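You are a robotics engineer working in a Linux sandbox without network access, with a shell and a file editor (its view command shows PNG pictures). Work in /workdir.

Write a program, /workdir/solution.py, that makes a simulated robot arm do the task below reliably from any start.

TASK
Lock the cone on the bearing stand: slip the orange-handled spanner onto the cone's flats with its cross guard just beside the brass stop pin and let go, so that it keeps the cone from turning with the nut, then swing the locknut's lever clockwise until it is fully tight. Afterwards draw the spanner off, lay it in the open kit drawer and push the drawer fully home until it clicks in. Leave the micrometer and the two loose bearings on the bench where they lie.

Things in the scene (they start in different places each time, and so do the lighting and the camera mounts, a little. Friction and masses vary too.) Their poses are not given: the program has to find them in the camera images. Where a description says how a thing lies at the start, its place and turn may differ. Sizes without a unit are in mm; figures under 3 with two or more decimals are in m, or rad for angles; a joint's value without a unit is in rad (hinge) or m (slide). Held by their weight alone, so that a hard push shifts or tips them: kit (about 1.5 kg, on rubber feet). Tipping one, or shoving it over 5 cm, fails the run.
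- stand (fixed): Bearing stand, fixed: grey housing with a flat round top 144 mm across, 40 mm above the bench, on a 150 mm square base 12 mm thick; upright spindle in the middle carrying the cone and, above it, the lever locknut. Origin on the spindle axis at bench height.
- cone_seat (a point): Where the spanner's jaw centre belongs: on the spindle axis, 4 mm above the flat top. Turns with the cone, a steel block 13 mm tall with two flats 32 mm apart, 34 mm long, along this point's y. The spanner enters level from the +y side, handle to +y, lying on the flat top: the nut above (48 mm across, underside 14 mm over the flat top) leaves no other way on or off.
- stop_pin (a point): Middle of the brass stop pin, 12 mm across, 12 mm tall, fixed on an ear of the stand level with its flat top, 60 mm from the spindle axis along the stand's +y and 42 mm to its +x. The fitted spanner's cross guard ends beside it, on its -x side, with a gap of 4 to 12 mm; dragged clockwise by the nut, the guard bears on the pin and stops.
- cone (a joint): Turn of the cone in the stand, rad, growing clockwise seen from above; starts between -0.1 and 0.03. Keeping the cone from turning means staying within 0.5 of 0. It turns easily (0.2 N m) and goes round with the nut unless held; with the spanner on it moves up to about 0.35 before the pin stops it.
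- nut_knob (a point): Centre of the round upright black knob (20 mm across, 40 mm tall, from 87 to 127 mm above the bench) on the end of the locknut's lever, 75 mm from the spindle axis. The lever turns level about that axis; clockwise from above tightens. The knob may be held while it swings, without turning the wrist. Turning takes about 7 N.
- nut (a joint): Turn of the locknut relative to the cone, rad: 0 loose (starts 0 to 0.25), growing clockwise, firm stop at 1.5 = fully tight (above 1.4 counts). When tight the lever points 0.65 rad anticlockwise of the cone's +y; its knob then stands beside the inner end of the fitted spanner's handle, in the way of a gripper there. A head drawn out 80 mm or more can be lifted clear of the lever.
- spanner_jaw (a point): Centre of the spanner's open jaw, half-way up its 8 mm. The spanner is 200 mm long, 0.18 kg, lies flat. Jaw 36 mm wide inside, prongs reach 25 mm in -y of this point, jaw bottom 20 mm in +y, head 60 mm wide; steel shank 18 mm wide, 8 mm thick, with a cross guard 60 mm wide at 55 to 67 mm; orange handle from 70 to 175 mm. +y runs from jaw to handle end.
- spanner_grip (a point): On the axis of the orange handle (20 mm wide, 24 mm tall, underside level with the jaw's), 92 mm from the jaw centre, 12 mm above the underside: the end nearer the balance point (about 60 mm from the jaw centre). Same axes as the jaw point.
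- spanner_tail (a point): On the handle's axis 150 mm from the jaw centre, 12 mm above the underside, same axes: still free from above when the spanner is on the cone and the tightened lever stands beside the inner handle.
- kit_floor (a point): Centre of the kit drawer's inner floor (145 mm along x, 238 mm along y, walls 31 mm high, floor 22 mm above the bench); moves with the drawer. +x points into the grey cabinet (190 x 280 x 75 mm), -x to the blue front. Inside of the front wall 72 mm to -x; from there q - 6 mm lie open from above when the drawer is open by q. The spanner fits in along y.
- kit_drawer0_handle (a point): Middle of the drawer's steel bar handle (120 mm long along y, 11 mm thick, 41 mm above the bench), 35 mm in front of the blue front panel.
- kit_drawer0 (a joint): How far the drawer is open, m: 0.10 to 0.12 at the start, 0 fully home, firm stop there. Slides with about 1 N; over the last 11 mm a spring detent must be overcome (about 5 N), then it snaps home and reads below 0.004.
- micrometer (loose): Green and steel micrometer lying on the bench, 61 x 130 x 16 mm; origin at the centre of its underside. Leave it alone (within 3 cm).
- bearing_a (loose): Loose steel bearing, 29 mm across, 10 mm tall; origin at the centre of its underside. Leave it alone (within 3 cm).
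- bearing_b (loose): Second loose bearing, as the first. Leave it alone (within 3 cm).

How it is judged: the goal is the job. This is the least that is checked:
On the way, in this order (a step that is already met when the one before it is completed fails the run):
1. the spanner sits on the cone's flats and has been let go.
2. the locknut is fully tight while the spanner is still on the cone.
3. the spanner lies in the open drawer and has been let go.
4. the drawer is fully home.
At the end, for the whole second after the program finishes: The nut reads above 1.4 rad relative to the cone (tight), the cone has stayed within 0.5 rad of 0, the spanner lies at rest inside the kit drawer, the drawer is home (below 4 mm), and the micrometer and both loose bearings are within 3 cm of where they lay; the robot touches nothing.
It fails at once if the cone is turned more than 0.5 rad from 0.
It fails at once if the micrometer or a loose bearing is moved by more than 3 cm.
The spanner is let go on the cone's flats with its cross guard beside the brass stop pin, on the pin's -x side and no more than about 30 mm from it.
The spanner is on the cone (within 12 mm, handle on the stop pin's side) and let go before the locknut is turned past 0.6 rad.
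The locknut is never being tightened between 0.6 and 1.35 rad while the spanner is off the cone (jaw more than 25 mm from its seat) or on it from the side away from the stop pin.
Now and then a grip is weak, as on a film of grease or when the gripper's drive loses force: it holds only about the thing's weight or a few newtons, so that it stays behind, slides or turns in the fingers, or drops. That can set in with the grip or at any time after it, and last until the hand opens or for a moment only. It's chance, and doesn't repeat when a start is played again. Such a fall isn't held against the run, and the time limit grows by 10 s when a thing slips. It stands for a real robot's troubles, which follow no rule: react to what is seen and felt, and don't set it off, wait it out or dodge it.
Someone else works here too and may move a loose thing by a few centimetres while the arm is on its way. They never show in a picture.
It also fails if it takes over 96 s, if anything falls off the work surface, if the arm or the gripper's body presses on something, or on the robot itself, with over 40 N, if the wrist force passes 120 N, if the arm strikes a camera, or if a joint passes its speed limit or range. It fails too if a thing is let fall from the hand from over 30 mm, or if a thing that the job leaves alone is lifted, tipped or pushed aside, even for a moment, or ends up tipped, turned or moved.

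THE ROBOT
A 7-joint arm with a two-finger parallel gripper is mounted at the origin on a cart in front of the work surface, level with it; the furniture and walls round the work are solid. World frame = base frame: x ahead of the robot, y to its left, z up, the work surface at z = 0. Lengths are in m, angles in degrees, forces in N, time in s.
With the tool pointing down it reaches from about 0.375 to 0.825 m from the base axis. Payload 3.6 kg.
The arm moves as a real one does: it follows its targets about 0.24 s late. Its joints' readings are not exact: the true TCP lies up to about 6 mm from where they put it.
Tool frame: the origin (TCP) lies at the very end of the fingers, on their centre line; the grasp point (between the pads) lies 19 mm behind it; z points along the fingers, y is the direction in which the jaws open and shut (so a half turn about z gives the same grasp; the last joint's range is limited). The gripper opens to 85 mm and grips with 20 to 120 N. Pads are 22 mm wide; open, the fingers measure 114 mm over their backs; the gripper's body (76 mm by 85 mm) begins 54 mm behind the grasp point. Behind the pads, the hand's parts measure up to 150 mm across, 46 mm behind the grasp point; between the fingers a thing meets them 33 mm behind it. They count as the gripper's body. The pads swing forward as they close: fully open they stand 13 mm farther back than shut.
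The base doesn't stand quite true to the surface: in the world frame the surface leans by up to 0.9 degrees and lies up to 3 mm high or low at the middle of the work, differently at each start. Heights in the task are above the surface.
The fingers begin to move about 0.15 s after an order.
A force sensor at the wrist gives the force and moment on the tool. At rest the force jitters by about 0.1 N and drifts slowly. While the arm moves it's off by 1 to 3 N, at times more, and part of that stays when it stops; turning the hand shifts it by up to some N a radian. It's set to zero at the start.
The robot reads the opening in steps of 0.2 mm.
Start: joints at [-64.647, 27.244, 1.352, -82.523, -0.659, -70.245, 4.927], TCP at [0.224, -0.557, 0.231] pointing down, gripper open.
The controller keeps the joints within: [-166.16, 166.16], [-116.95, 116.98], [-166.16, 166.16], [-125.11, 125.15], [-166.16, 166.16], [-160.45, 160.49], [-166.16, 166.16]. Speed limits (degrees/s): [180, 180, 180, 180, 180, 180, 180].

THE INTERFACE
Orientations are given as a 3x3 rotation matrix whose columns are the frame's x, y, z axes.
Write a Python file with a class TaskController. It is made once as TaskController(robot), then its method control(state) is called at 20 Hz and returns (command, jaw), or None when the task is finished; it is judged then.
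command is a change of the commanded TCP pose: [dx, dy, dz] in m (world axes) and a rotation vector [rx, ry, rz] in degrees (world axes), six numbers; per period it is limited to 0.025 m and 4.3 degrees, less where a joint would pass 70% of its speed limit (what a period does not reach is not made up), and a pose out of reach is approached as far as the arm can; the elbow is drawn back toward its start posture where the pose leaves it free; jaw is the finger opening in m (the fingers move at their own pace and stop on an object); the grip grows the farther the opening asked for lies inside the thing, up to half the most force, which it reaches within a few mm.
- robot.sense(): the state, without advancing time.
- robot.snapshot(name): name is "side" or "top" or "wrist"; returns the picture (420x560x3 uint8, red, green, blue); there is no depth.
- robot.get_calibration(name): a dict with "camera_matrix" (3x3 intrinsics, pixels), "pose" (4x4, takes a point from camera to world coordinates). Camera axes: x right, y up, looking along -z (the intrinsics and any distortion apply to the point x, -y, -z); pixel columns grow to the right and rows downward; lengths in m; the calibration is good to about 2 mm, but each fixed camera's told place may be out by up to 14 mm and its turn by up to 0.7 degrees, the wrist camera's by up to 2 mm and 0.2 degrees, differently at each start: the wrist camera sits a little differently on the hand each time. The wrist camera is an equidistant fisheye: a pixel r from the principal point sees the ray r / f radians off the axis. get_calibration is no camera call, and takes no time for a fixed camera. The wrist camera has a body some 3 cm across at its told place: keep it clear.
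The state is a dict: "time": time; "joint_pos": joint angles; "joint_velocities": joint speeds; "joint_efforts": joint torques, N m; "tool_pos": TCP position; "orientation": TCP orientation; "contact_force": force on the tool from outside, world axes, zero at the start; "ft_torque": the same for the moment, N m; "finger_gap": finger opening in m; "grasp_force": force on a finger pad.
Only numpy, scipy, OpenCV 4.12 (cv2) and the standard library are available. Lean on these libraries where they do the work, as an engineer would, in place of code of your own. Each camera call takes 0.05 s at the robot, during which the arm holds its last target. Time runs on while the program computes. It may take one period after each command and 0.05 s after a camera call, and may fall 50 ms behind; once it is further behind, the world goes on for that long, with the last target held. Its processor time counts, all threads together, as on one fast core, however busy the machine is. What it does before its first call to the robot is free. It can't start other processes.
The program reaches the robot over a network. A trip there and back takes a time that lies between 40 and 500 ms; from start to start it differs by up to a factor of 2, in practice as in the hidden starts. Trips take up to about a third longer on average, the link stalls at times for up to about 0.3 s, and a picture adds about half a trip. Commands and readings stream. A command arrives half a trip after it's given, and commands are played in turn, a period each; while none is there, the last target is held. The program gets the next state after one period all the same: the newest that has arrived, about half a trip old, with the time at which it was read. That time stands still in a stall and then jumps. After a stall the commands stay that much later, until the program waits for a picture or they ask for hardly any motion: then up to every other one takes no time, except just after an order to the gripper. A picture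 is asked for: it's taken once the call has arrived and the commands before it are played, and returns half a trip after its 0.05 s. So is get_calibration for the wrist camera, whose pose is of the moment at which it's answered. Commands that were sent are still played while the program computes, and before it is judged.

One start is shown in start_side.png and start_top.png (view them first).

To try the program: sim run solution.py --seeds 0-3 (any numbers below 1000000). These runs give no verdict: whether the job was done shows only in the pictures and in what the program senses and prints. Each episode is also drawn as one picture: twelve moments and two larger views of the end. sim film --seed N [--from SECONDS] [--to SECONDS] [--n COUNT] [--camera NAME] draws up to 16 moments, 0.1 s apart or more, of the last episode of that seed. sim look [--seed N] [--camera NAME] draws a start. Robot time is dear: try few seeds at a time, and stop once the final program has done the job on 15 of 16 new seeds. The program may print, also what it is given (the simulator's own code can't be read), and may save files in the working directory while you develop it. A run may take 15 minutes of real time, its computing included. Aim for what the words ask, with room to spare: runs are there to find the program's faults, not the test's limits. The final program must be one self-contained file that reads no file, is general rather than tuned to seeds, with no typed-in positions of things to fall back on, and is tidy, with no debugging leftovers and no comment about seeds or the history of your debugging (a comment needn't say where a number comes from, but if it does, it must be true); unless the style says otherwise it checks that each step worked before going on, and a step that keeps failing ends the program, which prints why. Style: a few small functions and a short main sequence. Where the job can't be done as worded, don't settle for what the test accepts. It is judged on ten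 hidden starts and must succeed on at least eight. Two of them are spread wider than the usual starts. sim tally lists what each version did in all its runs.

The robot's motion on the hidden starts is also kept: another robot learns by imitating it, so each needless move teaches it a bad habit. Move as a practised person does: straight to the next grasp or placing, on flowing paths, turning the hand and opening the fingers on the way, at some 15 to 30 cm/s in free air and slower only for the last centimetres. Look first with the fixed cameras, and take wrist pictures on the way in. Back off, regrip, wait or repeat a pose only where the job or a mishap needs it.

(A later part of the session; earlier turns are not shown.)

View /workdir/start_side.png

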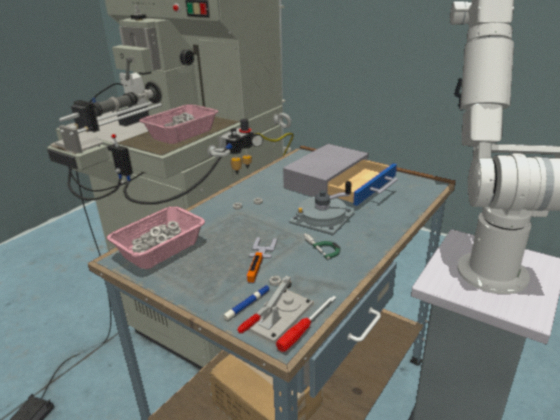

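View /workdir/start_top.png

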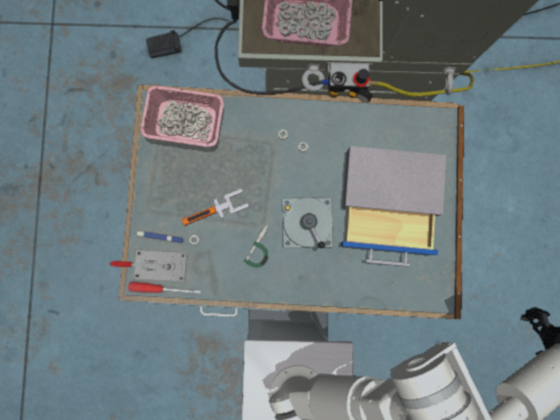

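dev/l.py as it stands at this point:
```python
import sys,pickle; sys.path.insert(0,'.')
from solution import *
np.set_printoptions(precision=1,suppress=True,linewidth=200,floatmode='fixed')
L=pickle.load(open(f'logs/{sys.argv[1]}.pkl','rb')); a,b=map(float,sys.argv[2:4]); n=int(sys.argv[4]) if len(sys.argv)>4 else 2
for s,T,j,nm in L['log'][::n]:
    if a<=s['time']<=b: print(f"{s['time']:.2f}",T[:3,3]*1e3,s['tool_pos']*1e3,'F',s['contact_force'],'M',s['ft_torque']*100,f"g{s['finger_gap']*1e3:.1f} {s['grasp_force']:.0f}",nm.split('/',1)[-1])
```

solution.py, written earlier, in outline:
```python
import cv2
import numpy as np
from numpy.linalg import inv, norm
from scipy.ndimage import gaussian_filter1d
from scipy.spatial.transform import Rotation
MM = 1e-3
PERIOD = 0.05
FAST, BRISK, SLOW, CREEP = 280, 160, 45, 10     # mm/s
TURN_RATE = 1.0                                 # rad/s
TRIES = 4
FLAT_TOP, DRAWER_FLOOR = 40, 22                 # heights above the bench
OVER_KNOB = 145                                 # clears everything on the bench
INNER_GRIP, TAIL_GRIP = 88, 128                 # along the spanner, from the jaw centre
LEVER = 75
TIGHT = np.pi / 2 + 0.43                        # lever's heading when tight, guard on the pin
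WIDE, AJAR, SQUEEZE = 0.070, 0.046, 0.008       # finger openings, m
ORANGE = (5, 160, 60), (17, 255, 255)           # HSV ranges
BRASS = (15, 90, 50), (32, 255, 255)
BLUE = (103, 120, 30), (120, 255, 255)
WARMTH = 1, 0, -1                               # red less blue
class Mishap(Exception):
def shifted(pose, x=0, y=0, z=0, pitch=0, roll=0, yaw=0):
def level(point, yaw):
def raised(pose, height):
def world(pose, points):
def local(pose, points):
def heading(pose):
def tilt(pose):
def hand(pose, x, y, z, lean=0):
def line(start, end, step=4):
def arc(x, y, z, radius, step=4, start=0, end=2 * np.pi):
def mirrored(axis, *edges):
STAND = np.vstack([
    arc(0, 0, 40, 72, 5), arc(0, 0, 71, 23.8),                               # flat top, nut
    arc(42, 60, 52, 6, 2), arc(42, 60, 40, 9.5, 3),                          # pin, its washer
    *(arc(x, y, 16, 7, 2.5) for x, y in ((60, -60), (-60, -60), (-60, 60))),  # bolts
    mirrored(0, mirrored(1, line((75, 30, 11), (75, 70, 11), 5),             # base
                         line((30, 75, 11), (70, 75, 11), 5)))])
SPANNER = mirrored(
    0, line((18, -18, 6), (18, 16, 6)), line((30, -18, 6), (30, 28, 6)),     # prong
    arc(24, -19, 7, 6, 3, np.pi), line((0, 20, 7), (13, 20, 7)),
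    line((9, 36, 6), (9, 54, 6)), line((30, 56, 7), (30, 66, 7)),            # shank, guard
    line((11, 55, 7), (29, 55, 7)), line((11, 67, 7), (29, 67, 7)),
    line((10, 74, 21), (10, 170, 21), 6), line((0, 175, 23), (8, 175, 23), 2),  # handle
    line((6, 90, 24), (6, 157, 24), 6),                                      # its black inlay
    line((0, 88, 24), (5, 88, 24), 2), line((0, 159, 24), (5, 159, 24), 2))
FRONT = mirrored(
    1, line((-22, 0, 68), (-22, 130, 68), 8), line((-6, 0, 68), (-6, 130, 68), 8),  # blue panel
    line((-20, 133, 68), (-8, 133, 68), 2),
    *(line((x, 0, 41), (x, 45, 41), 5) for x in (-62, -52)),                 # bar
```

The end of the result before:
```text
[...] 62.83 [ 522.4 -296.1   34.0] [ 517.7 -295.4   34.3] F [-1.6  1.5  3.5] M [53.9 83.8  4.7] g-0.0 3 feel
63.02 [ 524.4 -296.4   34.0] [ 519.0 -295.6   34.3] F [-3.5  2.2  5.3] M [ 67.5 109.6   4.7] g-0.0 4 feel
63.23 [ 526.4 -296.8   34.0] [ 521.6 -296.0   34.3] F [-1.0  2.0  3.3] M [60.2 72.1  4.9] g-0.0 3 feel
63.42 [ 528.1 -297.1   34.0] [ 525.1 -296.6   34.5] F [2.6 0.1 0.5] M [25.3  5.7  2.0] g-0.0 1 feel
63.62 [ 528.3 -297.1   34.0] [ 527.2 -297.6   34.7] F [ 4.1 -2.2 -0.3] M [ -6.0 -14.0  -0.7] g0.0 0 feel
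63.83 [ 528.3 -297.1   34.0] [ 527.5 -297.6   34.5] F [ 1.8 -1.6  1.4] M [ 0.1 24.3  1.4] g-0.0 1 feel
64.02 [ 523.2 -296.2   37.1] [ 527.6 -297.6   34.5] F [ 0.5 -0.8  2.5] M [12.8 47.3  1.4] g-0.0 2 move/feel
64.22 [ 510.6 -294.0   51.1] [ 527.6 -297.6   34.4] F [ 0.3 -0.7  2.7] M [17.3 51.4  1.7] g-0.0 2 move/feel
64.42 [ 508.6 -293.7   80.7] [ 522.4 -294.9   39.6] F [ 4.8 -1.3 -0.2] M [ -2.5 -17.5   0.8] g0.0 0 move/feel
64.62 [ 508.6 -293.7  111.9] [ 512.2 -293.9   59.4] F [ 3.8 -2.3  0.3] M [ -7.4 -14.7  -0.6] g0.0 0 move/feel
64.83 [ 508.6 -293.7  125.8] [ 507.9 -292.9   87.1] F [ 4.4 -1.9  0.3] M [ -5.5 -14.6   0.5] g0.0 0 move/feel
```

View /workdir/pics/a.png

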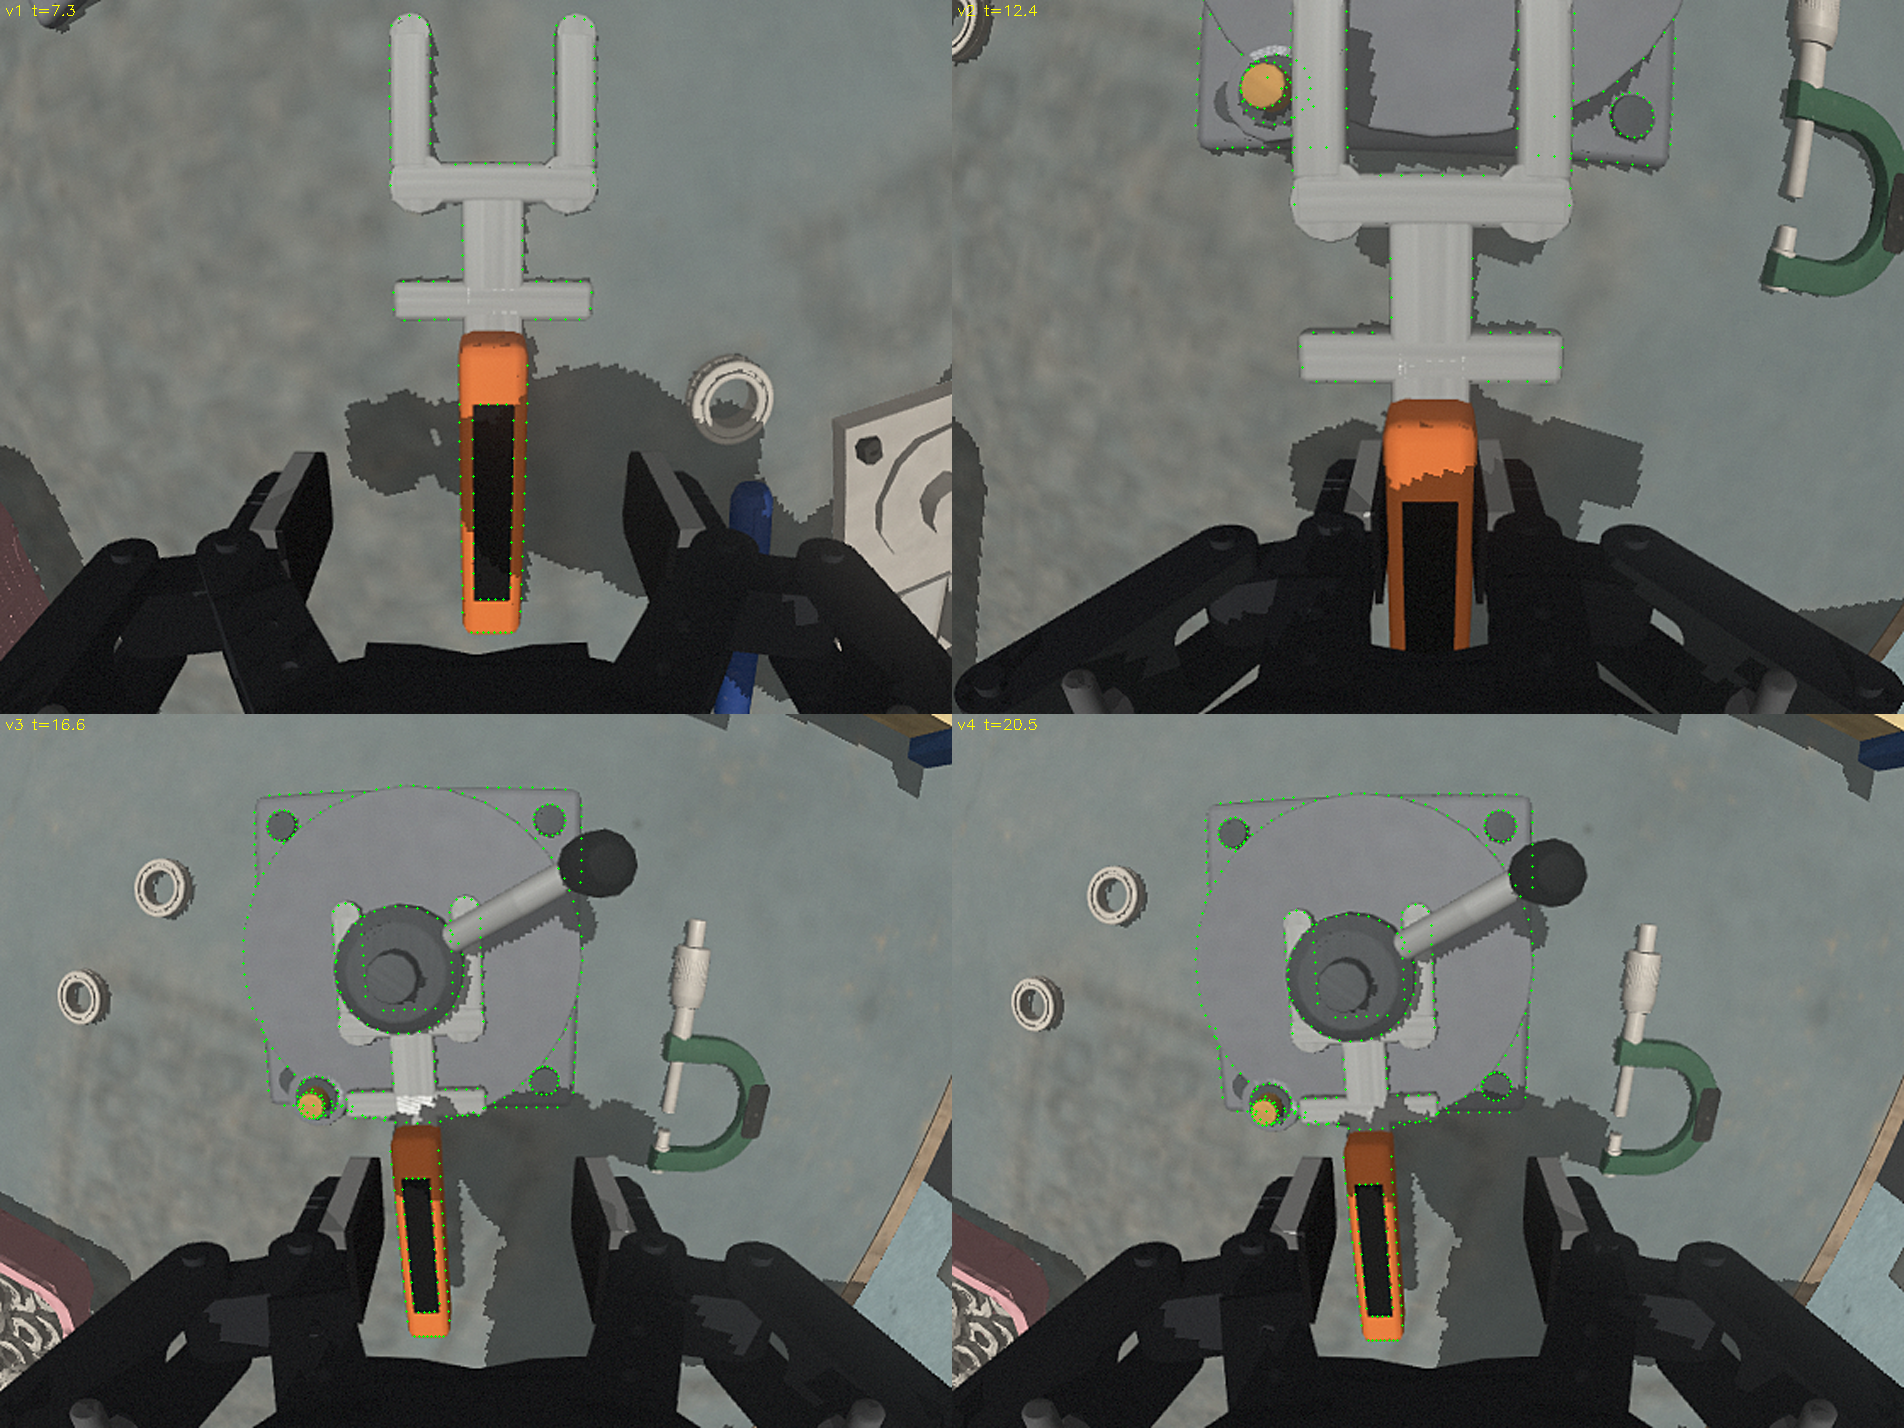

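```bash
cd /workdir; python3 dev/l.py 579_79 0 9 4; cat > dev/t6.py <<'E'
import sys,pickle,time; sys.path.insert(0,'.')
from solution import *
np.set_printoptions(precision=2,suppress=True,linewidth=200)
ims=[]
for nm,ks in (('579_79',(0,3,4,5)),('578_45',(0,3))):
    L=pickle.load(open(f'logs/{nm}.pkl','rb'))
    for k in ks:
        t,im,K,P,H=L['views'][k]; v=View(im,K,P,True); S=[f for f in L['fits'] if f[0]==k and len(f[3])==284][0][2]
        knob = np.vstack([arc(0, 0, z, r, 3)[:, 0] for z, r in ((95, 7), (107, 9.5), (119, 8))])
        A=np.arange(1.9 if k<5 else 1.7,4.1,.005); A=A[A>2.4] if k<5 else A
        pl = LEVER * np.c_[np.cos(A), np.sin(A), 0 * A]
        a=A[gaussian_filter1d(v.colours(S, pl[:, None] + knob).mean((1, 2)), 3).argmin()]
        T=shifted(S,yaw=a); best=[]
        for z in range(60,90,2):
          for dz in range(-4,20,2):
            for w in (4.5,5,5.5,6):
                o=mirrored(1,line((28,w,z),(58,w,z+dz),3)); best.append((round(float(v.edges(T,o,4)[0][:,4].mean()),2),z,dz,w))
        print(nm,k,a,sorted(best)[-4:])
    t,im,K,P,H=L['views'][2]; v=View(im,K,P,True); e=[f for f in L['fits'] if f[0]==2][0][1]
    for ym in (76,100,113,125):
        s,p=fit(v,e,SPANNER[SPANNER[:,0,1]<ym],(1,3,2,2,0,1)); d=inv(e)@p; print(ym,s,d[:3,3]*1e3,np.degrees(Rotation.from_matrix(d[:3,:3]).as_rotvec()),world(d,(0,88,12))*1e3)
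E
OMP_NUM_THREADS=1 python3 dev/t6.py
```

```text
0.03 [ 227.7 -555.4  231.0] [ 227.4 -556.0  231.1] F [ 0.3  0.1 -0.0] M [-0.3 -1.7 -0.1] g85.3 0 move/feel
0.50 [ 241.0 -530.9  228.4] [ 227.4 -556.0  231.2] F [-0.0 -0.2 -0.2] M [-0.2 -0.2  0.7] g85.3 0 move/feel
0.69 [ 267.4 -482.5  223.3] [ 225.2 -551.5  231.7] F [-0.4 -1.0 -0.3] M [-8.6 -1.9  0.4] g70.0 0 move/feel
0.90 [ 294.1 -433.6  218.1] [ 247.7 -515.3  227.9] F [-0.1 -0.7 -0.4] M [-0.7 -1.3  0.8] g70.0 0 move/feel
1.09 [ 320.8 -384.6  212.9] [ 274.5 -470.5  223.6] F [ 0.4 -0.2 -0.1] M [-0.8 -2.1 -0.2] g70.0 0 move/feel
1.29 [ 347.5 -335.6  207.7] [ 301.6 -421.8  218.6] F [-0.1 -0.8 -0.2] M [-1.3 -2.7 -0.7] g70.0 0 move/feel
1.50 [ 374.1 -286.7  202.6] [ 328.5 -371.2  213.3] F [ 1.5  0.6 -0.2] M [-0.6 -3.4 -0.1] g70.0 0 move/feel
1.70 [ 400.8 -237.7  197.4] [ 355.3 -321.8  208.0] F [ 1.6 -0.5 -0.3] M [-1.4 -5.8 -1.1] g70.0 0 move/feel
1.90 [ 427.5 -188.7  192.2] [ 381.9 -272.8  202.8] F [ 2.5 -1.1 -0.1] M [-3.3 -7.6 -1.3] g70.0 0 move/feel
2.10 [ 454.2 -139.8  187.0] [ 408.4 -223.8  197.7] F [ 2.1 -0.9  0.3] M [-3.4 -7.9  0.0] g70.0 0 move/feel
2.30 [480.9 -90.8 181.8] [ 434.8 -174.8  194.6] F [ 2.8 -0.0  0.7] M [-2.4 -9.7 -0.2] g70.0 0 move/feel
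2.50 [507.6 -41.9 176.6] [ 457.9 -125.2  188.2] F [ 2.5 -1.3 -0.7] M [ -3.0 -10.7  -0.8] g70.0 0 move/feel
2.70 [534.2   7.1 171.5] [484.6 -76.6 183.2] F [ 3.2 -0.7 -1.2] M [ -4.3 -11.4   0.2] g70.0 0 move/feel
2.90 [560.9  56.1 166.3] [511.9 -27.8 178.2] F [ 4.1 -2.4  0.2] M [ -4.5 -11.6  -0.4] g70.0 0 move/feel
3.10 [585.9 101.8 161.4] [538.5  21.2 173.3] F [ 4.8 -1.0  0.3] M [ -6.3 -13.3   0.3] g70.0 0 move/feel
3.30 [593.3 115.4 160.0] [565.1  69.6 168.3] F [ 4.3 -2.5 -0.7] M [ -4.1 -13.1  -0.4] g70.0 0 move/feel
3.50 [593.3 115.4 160.0] [582.4 103.5 164.6] F [ 5.0 -1.4 -0.7] M [ -2.9 -16.3   0.5] g70.0 0 move/feel
3.70 [593.3 115.4 160.0] [587.8 113.2 162.0] F [ 4.4 -2.3 -0.3] M [ -7.3 -15.4   0.5] g70.0 0 move/feel
3.90 [593.3 115.4 160.0] [589.2 113.8 160.8] F [ 4.5 -2.7 -0.4] M [ -7.5 -14.8   0.4] g70.0 0 move/feel
4.10 [593.3 115.4 160.0] [589.4 114.2 160.3] F [ 4.3 -2.4 -0.2] M [ -6.6 -14.4   0.0] g70.0 0 move/feel
4.30 [593.3 115.4 160.0] [589.4 114.4 160.2] F [ 4.5 -2.3 -0.2] M [ -6.6 -14.9   0.2] g70.0 0 move/feel
4.50 [593.3 115.4 160.0] [589.4 114.5 160.2] F [ 4.5 -2.3 -0.3] M [ -6.8 -15.1   0.7] g70.0 0 move/feel
4.70 [593.3 115.4 160.0] [589.4 114.6 160.2] F [ 4.3 -2.2 -0.2] M [ -7.2 -15.9   0.0] g70.0 0 move/feel
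4.90 [593.3 115.4 160.0] [589.4 114.6 160.2] F [ 4.4 -2.3 -0.3] M [ -7.4 -14.7  -0.2] g70.0 0 move/feel
5.10 [593.3 115.4 160.0] [589.4 114.6 160.2] F [ 4.4 -2.4 -0.3] M [ -7.0 -14.9   0.4] g70.0 0 move/feel
5.30 [593.3 115.4 160.0] [589.4 114.6 160.2] F [ 4.4 -2.3 -0.4] M [ -7.2 -15.3   0.0] g70.0 0 move/feel
5.69 [591.4 129.8 153.2] [589.4 114.6 160.2] F [ 4.3 -2.5 -0.2] M [ -6.8 -15.0  -0.0] g70.0 0 move/feel
5.90 [597.8 177.8 131.3] [589.7 117.5 158.0] F [ 4.3 -3.8  0.6] M [-12.3 -14.6  -0.0] g70.0 0 move/feel
6.10 [604.5 228.3 108.2] [594.7 144.2 144.5] F [ 4.6 -2.5  0.7] M [-12.4 -15.3   0.4] g70.0 0 move/feel
6.30 [611.2 278.9  85.0] [599.8 200.1 123.4] F [ 2.0 -1.6 -0.0] M [ 4.1 -8.9 -0.1] g70.0 0 move/feel
6.50 [616.3 317.7  67.3] [607.1 246.7 100.8] F [ 1.6 -1.8 -0.8] M [ -4.1 -10.5  -0.5] g70.0 0 move/feel
6.70 [616.9 322.4  65.1] [612.5 294.1  79.2] F [ 4.0 -0.2  0.3] M [ 3.5 -9.3 -0.5] g70.0 0 move/feel
6.90 [616.9 322.4  65.1] [615.7 316.5  68.3] F [ 1.8 -0.4  0.9] M [ 1.6 -8.8 -0.1] g70.0 0 move/feel
7.10 [616.9 322.4  65.1] [616.8 321.8  66.0] F [ 1.9 -0.1 -0.0] M [ 1.2 -6.6 -0.1] g70.0 0 move/feel
7.30 [616.9 322.4  65.1] [617.3 322.0  65.5] F [ 2.1 -0.5 -0.3] M [-1.1 -7.0 -1.0] g70.0 0 move/feel
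7.50 [616.9 322.4  65.1] [617.1 322.2  65.3] F [ 2.2 -0.7 -0.2] M [-1.1 -7.5 -0.3] g70.0 0 move/feel
7.70 [616.9 322.4  65.1] [617.0 322.3  65.2] F [ 2.3 -0.5 -0.3] M [ 0.1 -7.0  0.2] g70.0 0 move/feel
7.90 [616.9 322.4  65.1] [616.9 322.4  65.1] F [ 2.3 -0.4 -0.4] M [-0.9 -7.8  0.2] g70.0 0 move/feel
8.10 [616.9 322.4  65.1] [616.9 322.4  65.1] F [ 2.5 -0.3 -0.2] M [-1.5 -8.3 -0.5] g70.0 0 move/feel
8.30 [616.9 322.4  65.1] [616.9 322.4  65.1] F [ 2.5 -0.4 -0.4] M [-0.6 -7.8  0.1] g70.0 0 move/feel
8.49 [616.9 322.4  65.1] [616.9 322.4  65.1] F [ 2.5 -0.5 -0.3] M [-0.9 -8.0  0.3] g70.0 0 move/feel
8.70 [616.8 322.3  64.8] [616.9 322.4  65.1] F [ 2.4 -0.5 -0.3] M [-0.5 -8.4  0.2] g70.0 0 take_spanner/move/feel
579_79 0 3.5099999999999656 [(0.43, 72, 18, 5.5), (0.43, 76, 14, 5.5), (0.44, 74, 16, 5.5), (0.44, 74, 18, 5.5)]
579_79 3 3.5099999999999656 [(0.34, 76, 12, 5.5), (0.35, 74, 16, 5.5), (0.35, 76, 14, 5.5), (0.35, 76, 16, 5.5)]
579_79 4 2.974999999999977 [(0.41, 74, 14, 5.5), (0.42, 72, 14, 5.5), (0.42, 72, 16, 5.5), (0.43, 74, 12, 5.5)]
579_79 5 1.9699999999999942 [(0.57, 74, 14, 5.5), (0.57, 76, 10, 5.5), (0.58, 72, 14, 5.5), (0.58, 78, 8, 5.5)]
76 0.69233316 [-1.11  1.52 -8.65] [ 4.87  0.01 -0.08] [-0.99 88.19 10.78]
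100 0.7308341 [-1.13  1.49 -8.34] [ 4.56  0.01 -0.09] [-0.99 88.26 10.61]
113 0.7413507 [-0.77  1.39 -7.09] [ 2.85 -0.    0.3 ] [-1.23 88.68  9.27]
125 0.75875616 [-0.77  1.22 -6.98] [ 3.05 -0.    0.3 ] [-1.23 88.45  9.68]
578_45 0 3.684999999999962 [(0.68, 88, -2, 4.5), (0.68, 88, 0, 4.5), (0.68, 88, 2, 4.5), (0.68, 88, 4, 4.5)]
578_45 3 3.679999999999962 [(0.68, 78, 6, 4.5), (0.68, 78, 8, 4.5), (0.68, 78, 10, 4.5), (0.69, 62, 12, 5.5)]
76 0.6835254 [ 0.88 -1.05  2.53] [-3.34  0.    0.18] [ 0.6  87.5   9.38]
100 0.71735424 [ 0.89 -1.06  2.5 ] [-2.75  0.    0.  ] [ 0.89 87.42 10.26]
113 0.74109554 [ 0.91 -0.91  2.49] [-2.98 -0.   -0.03] [ 0.96 87.59  9.9 ]
125 0.7496632 [ 0.88 -1.1   2.44] [-2.3  -0.    0.01] [ 0.87 87.31 10.91]
```

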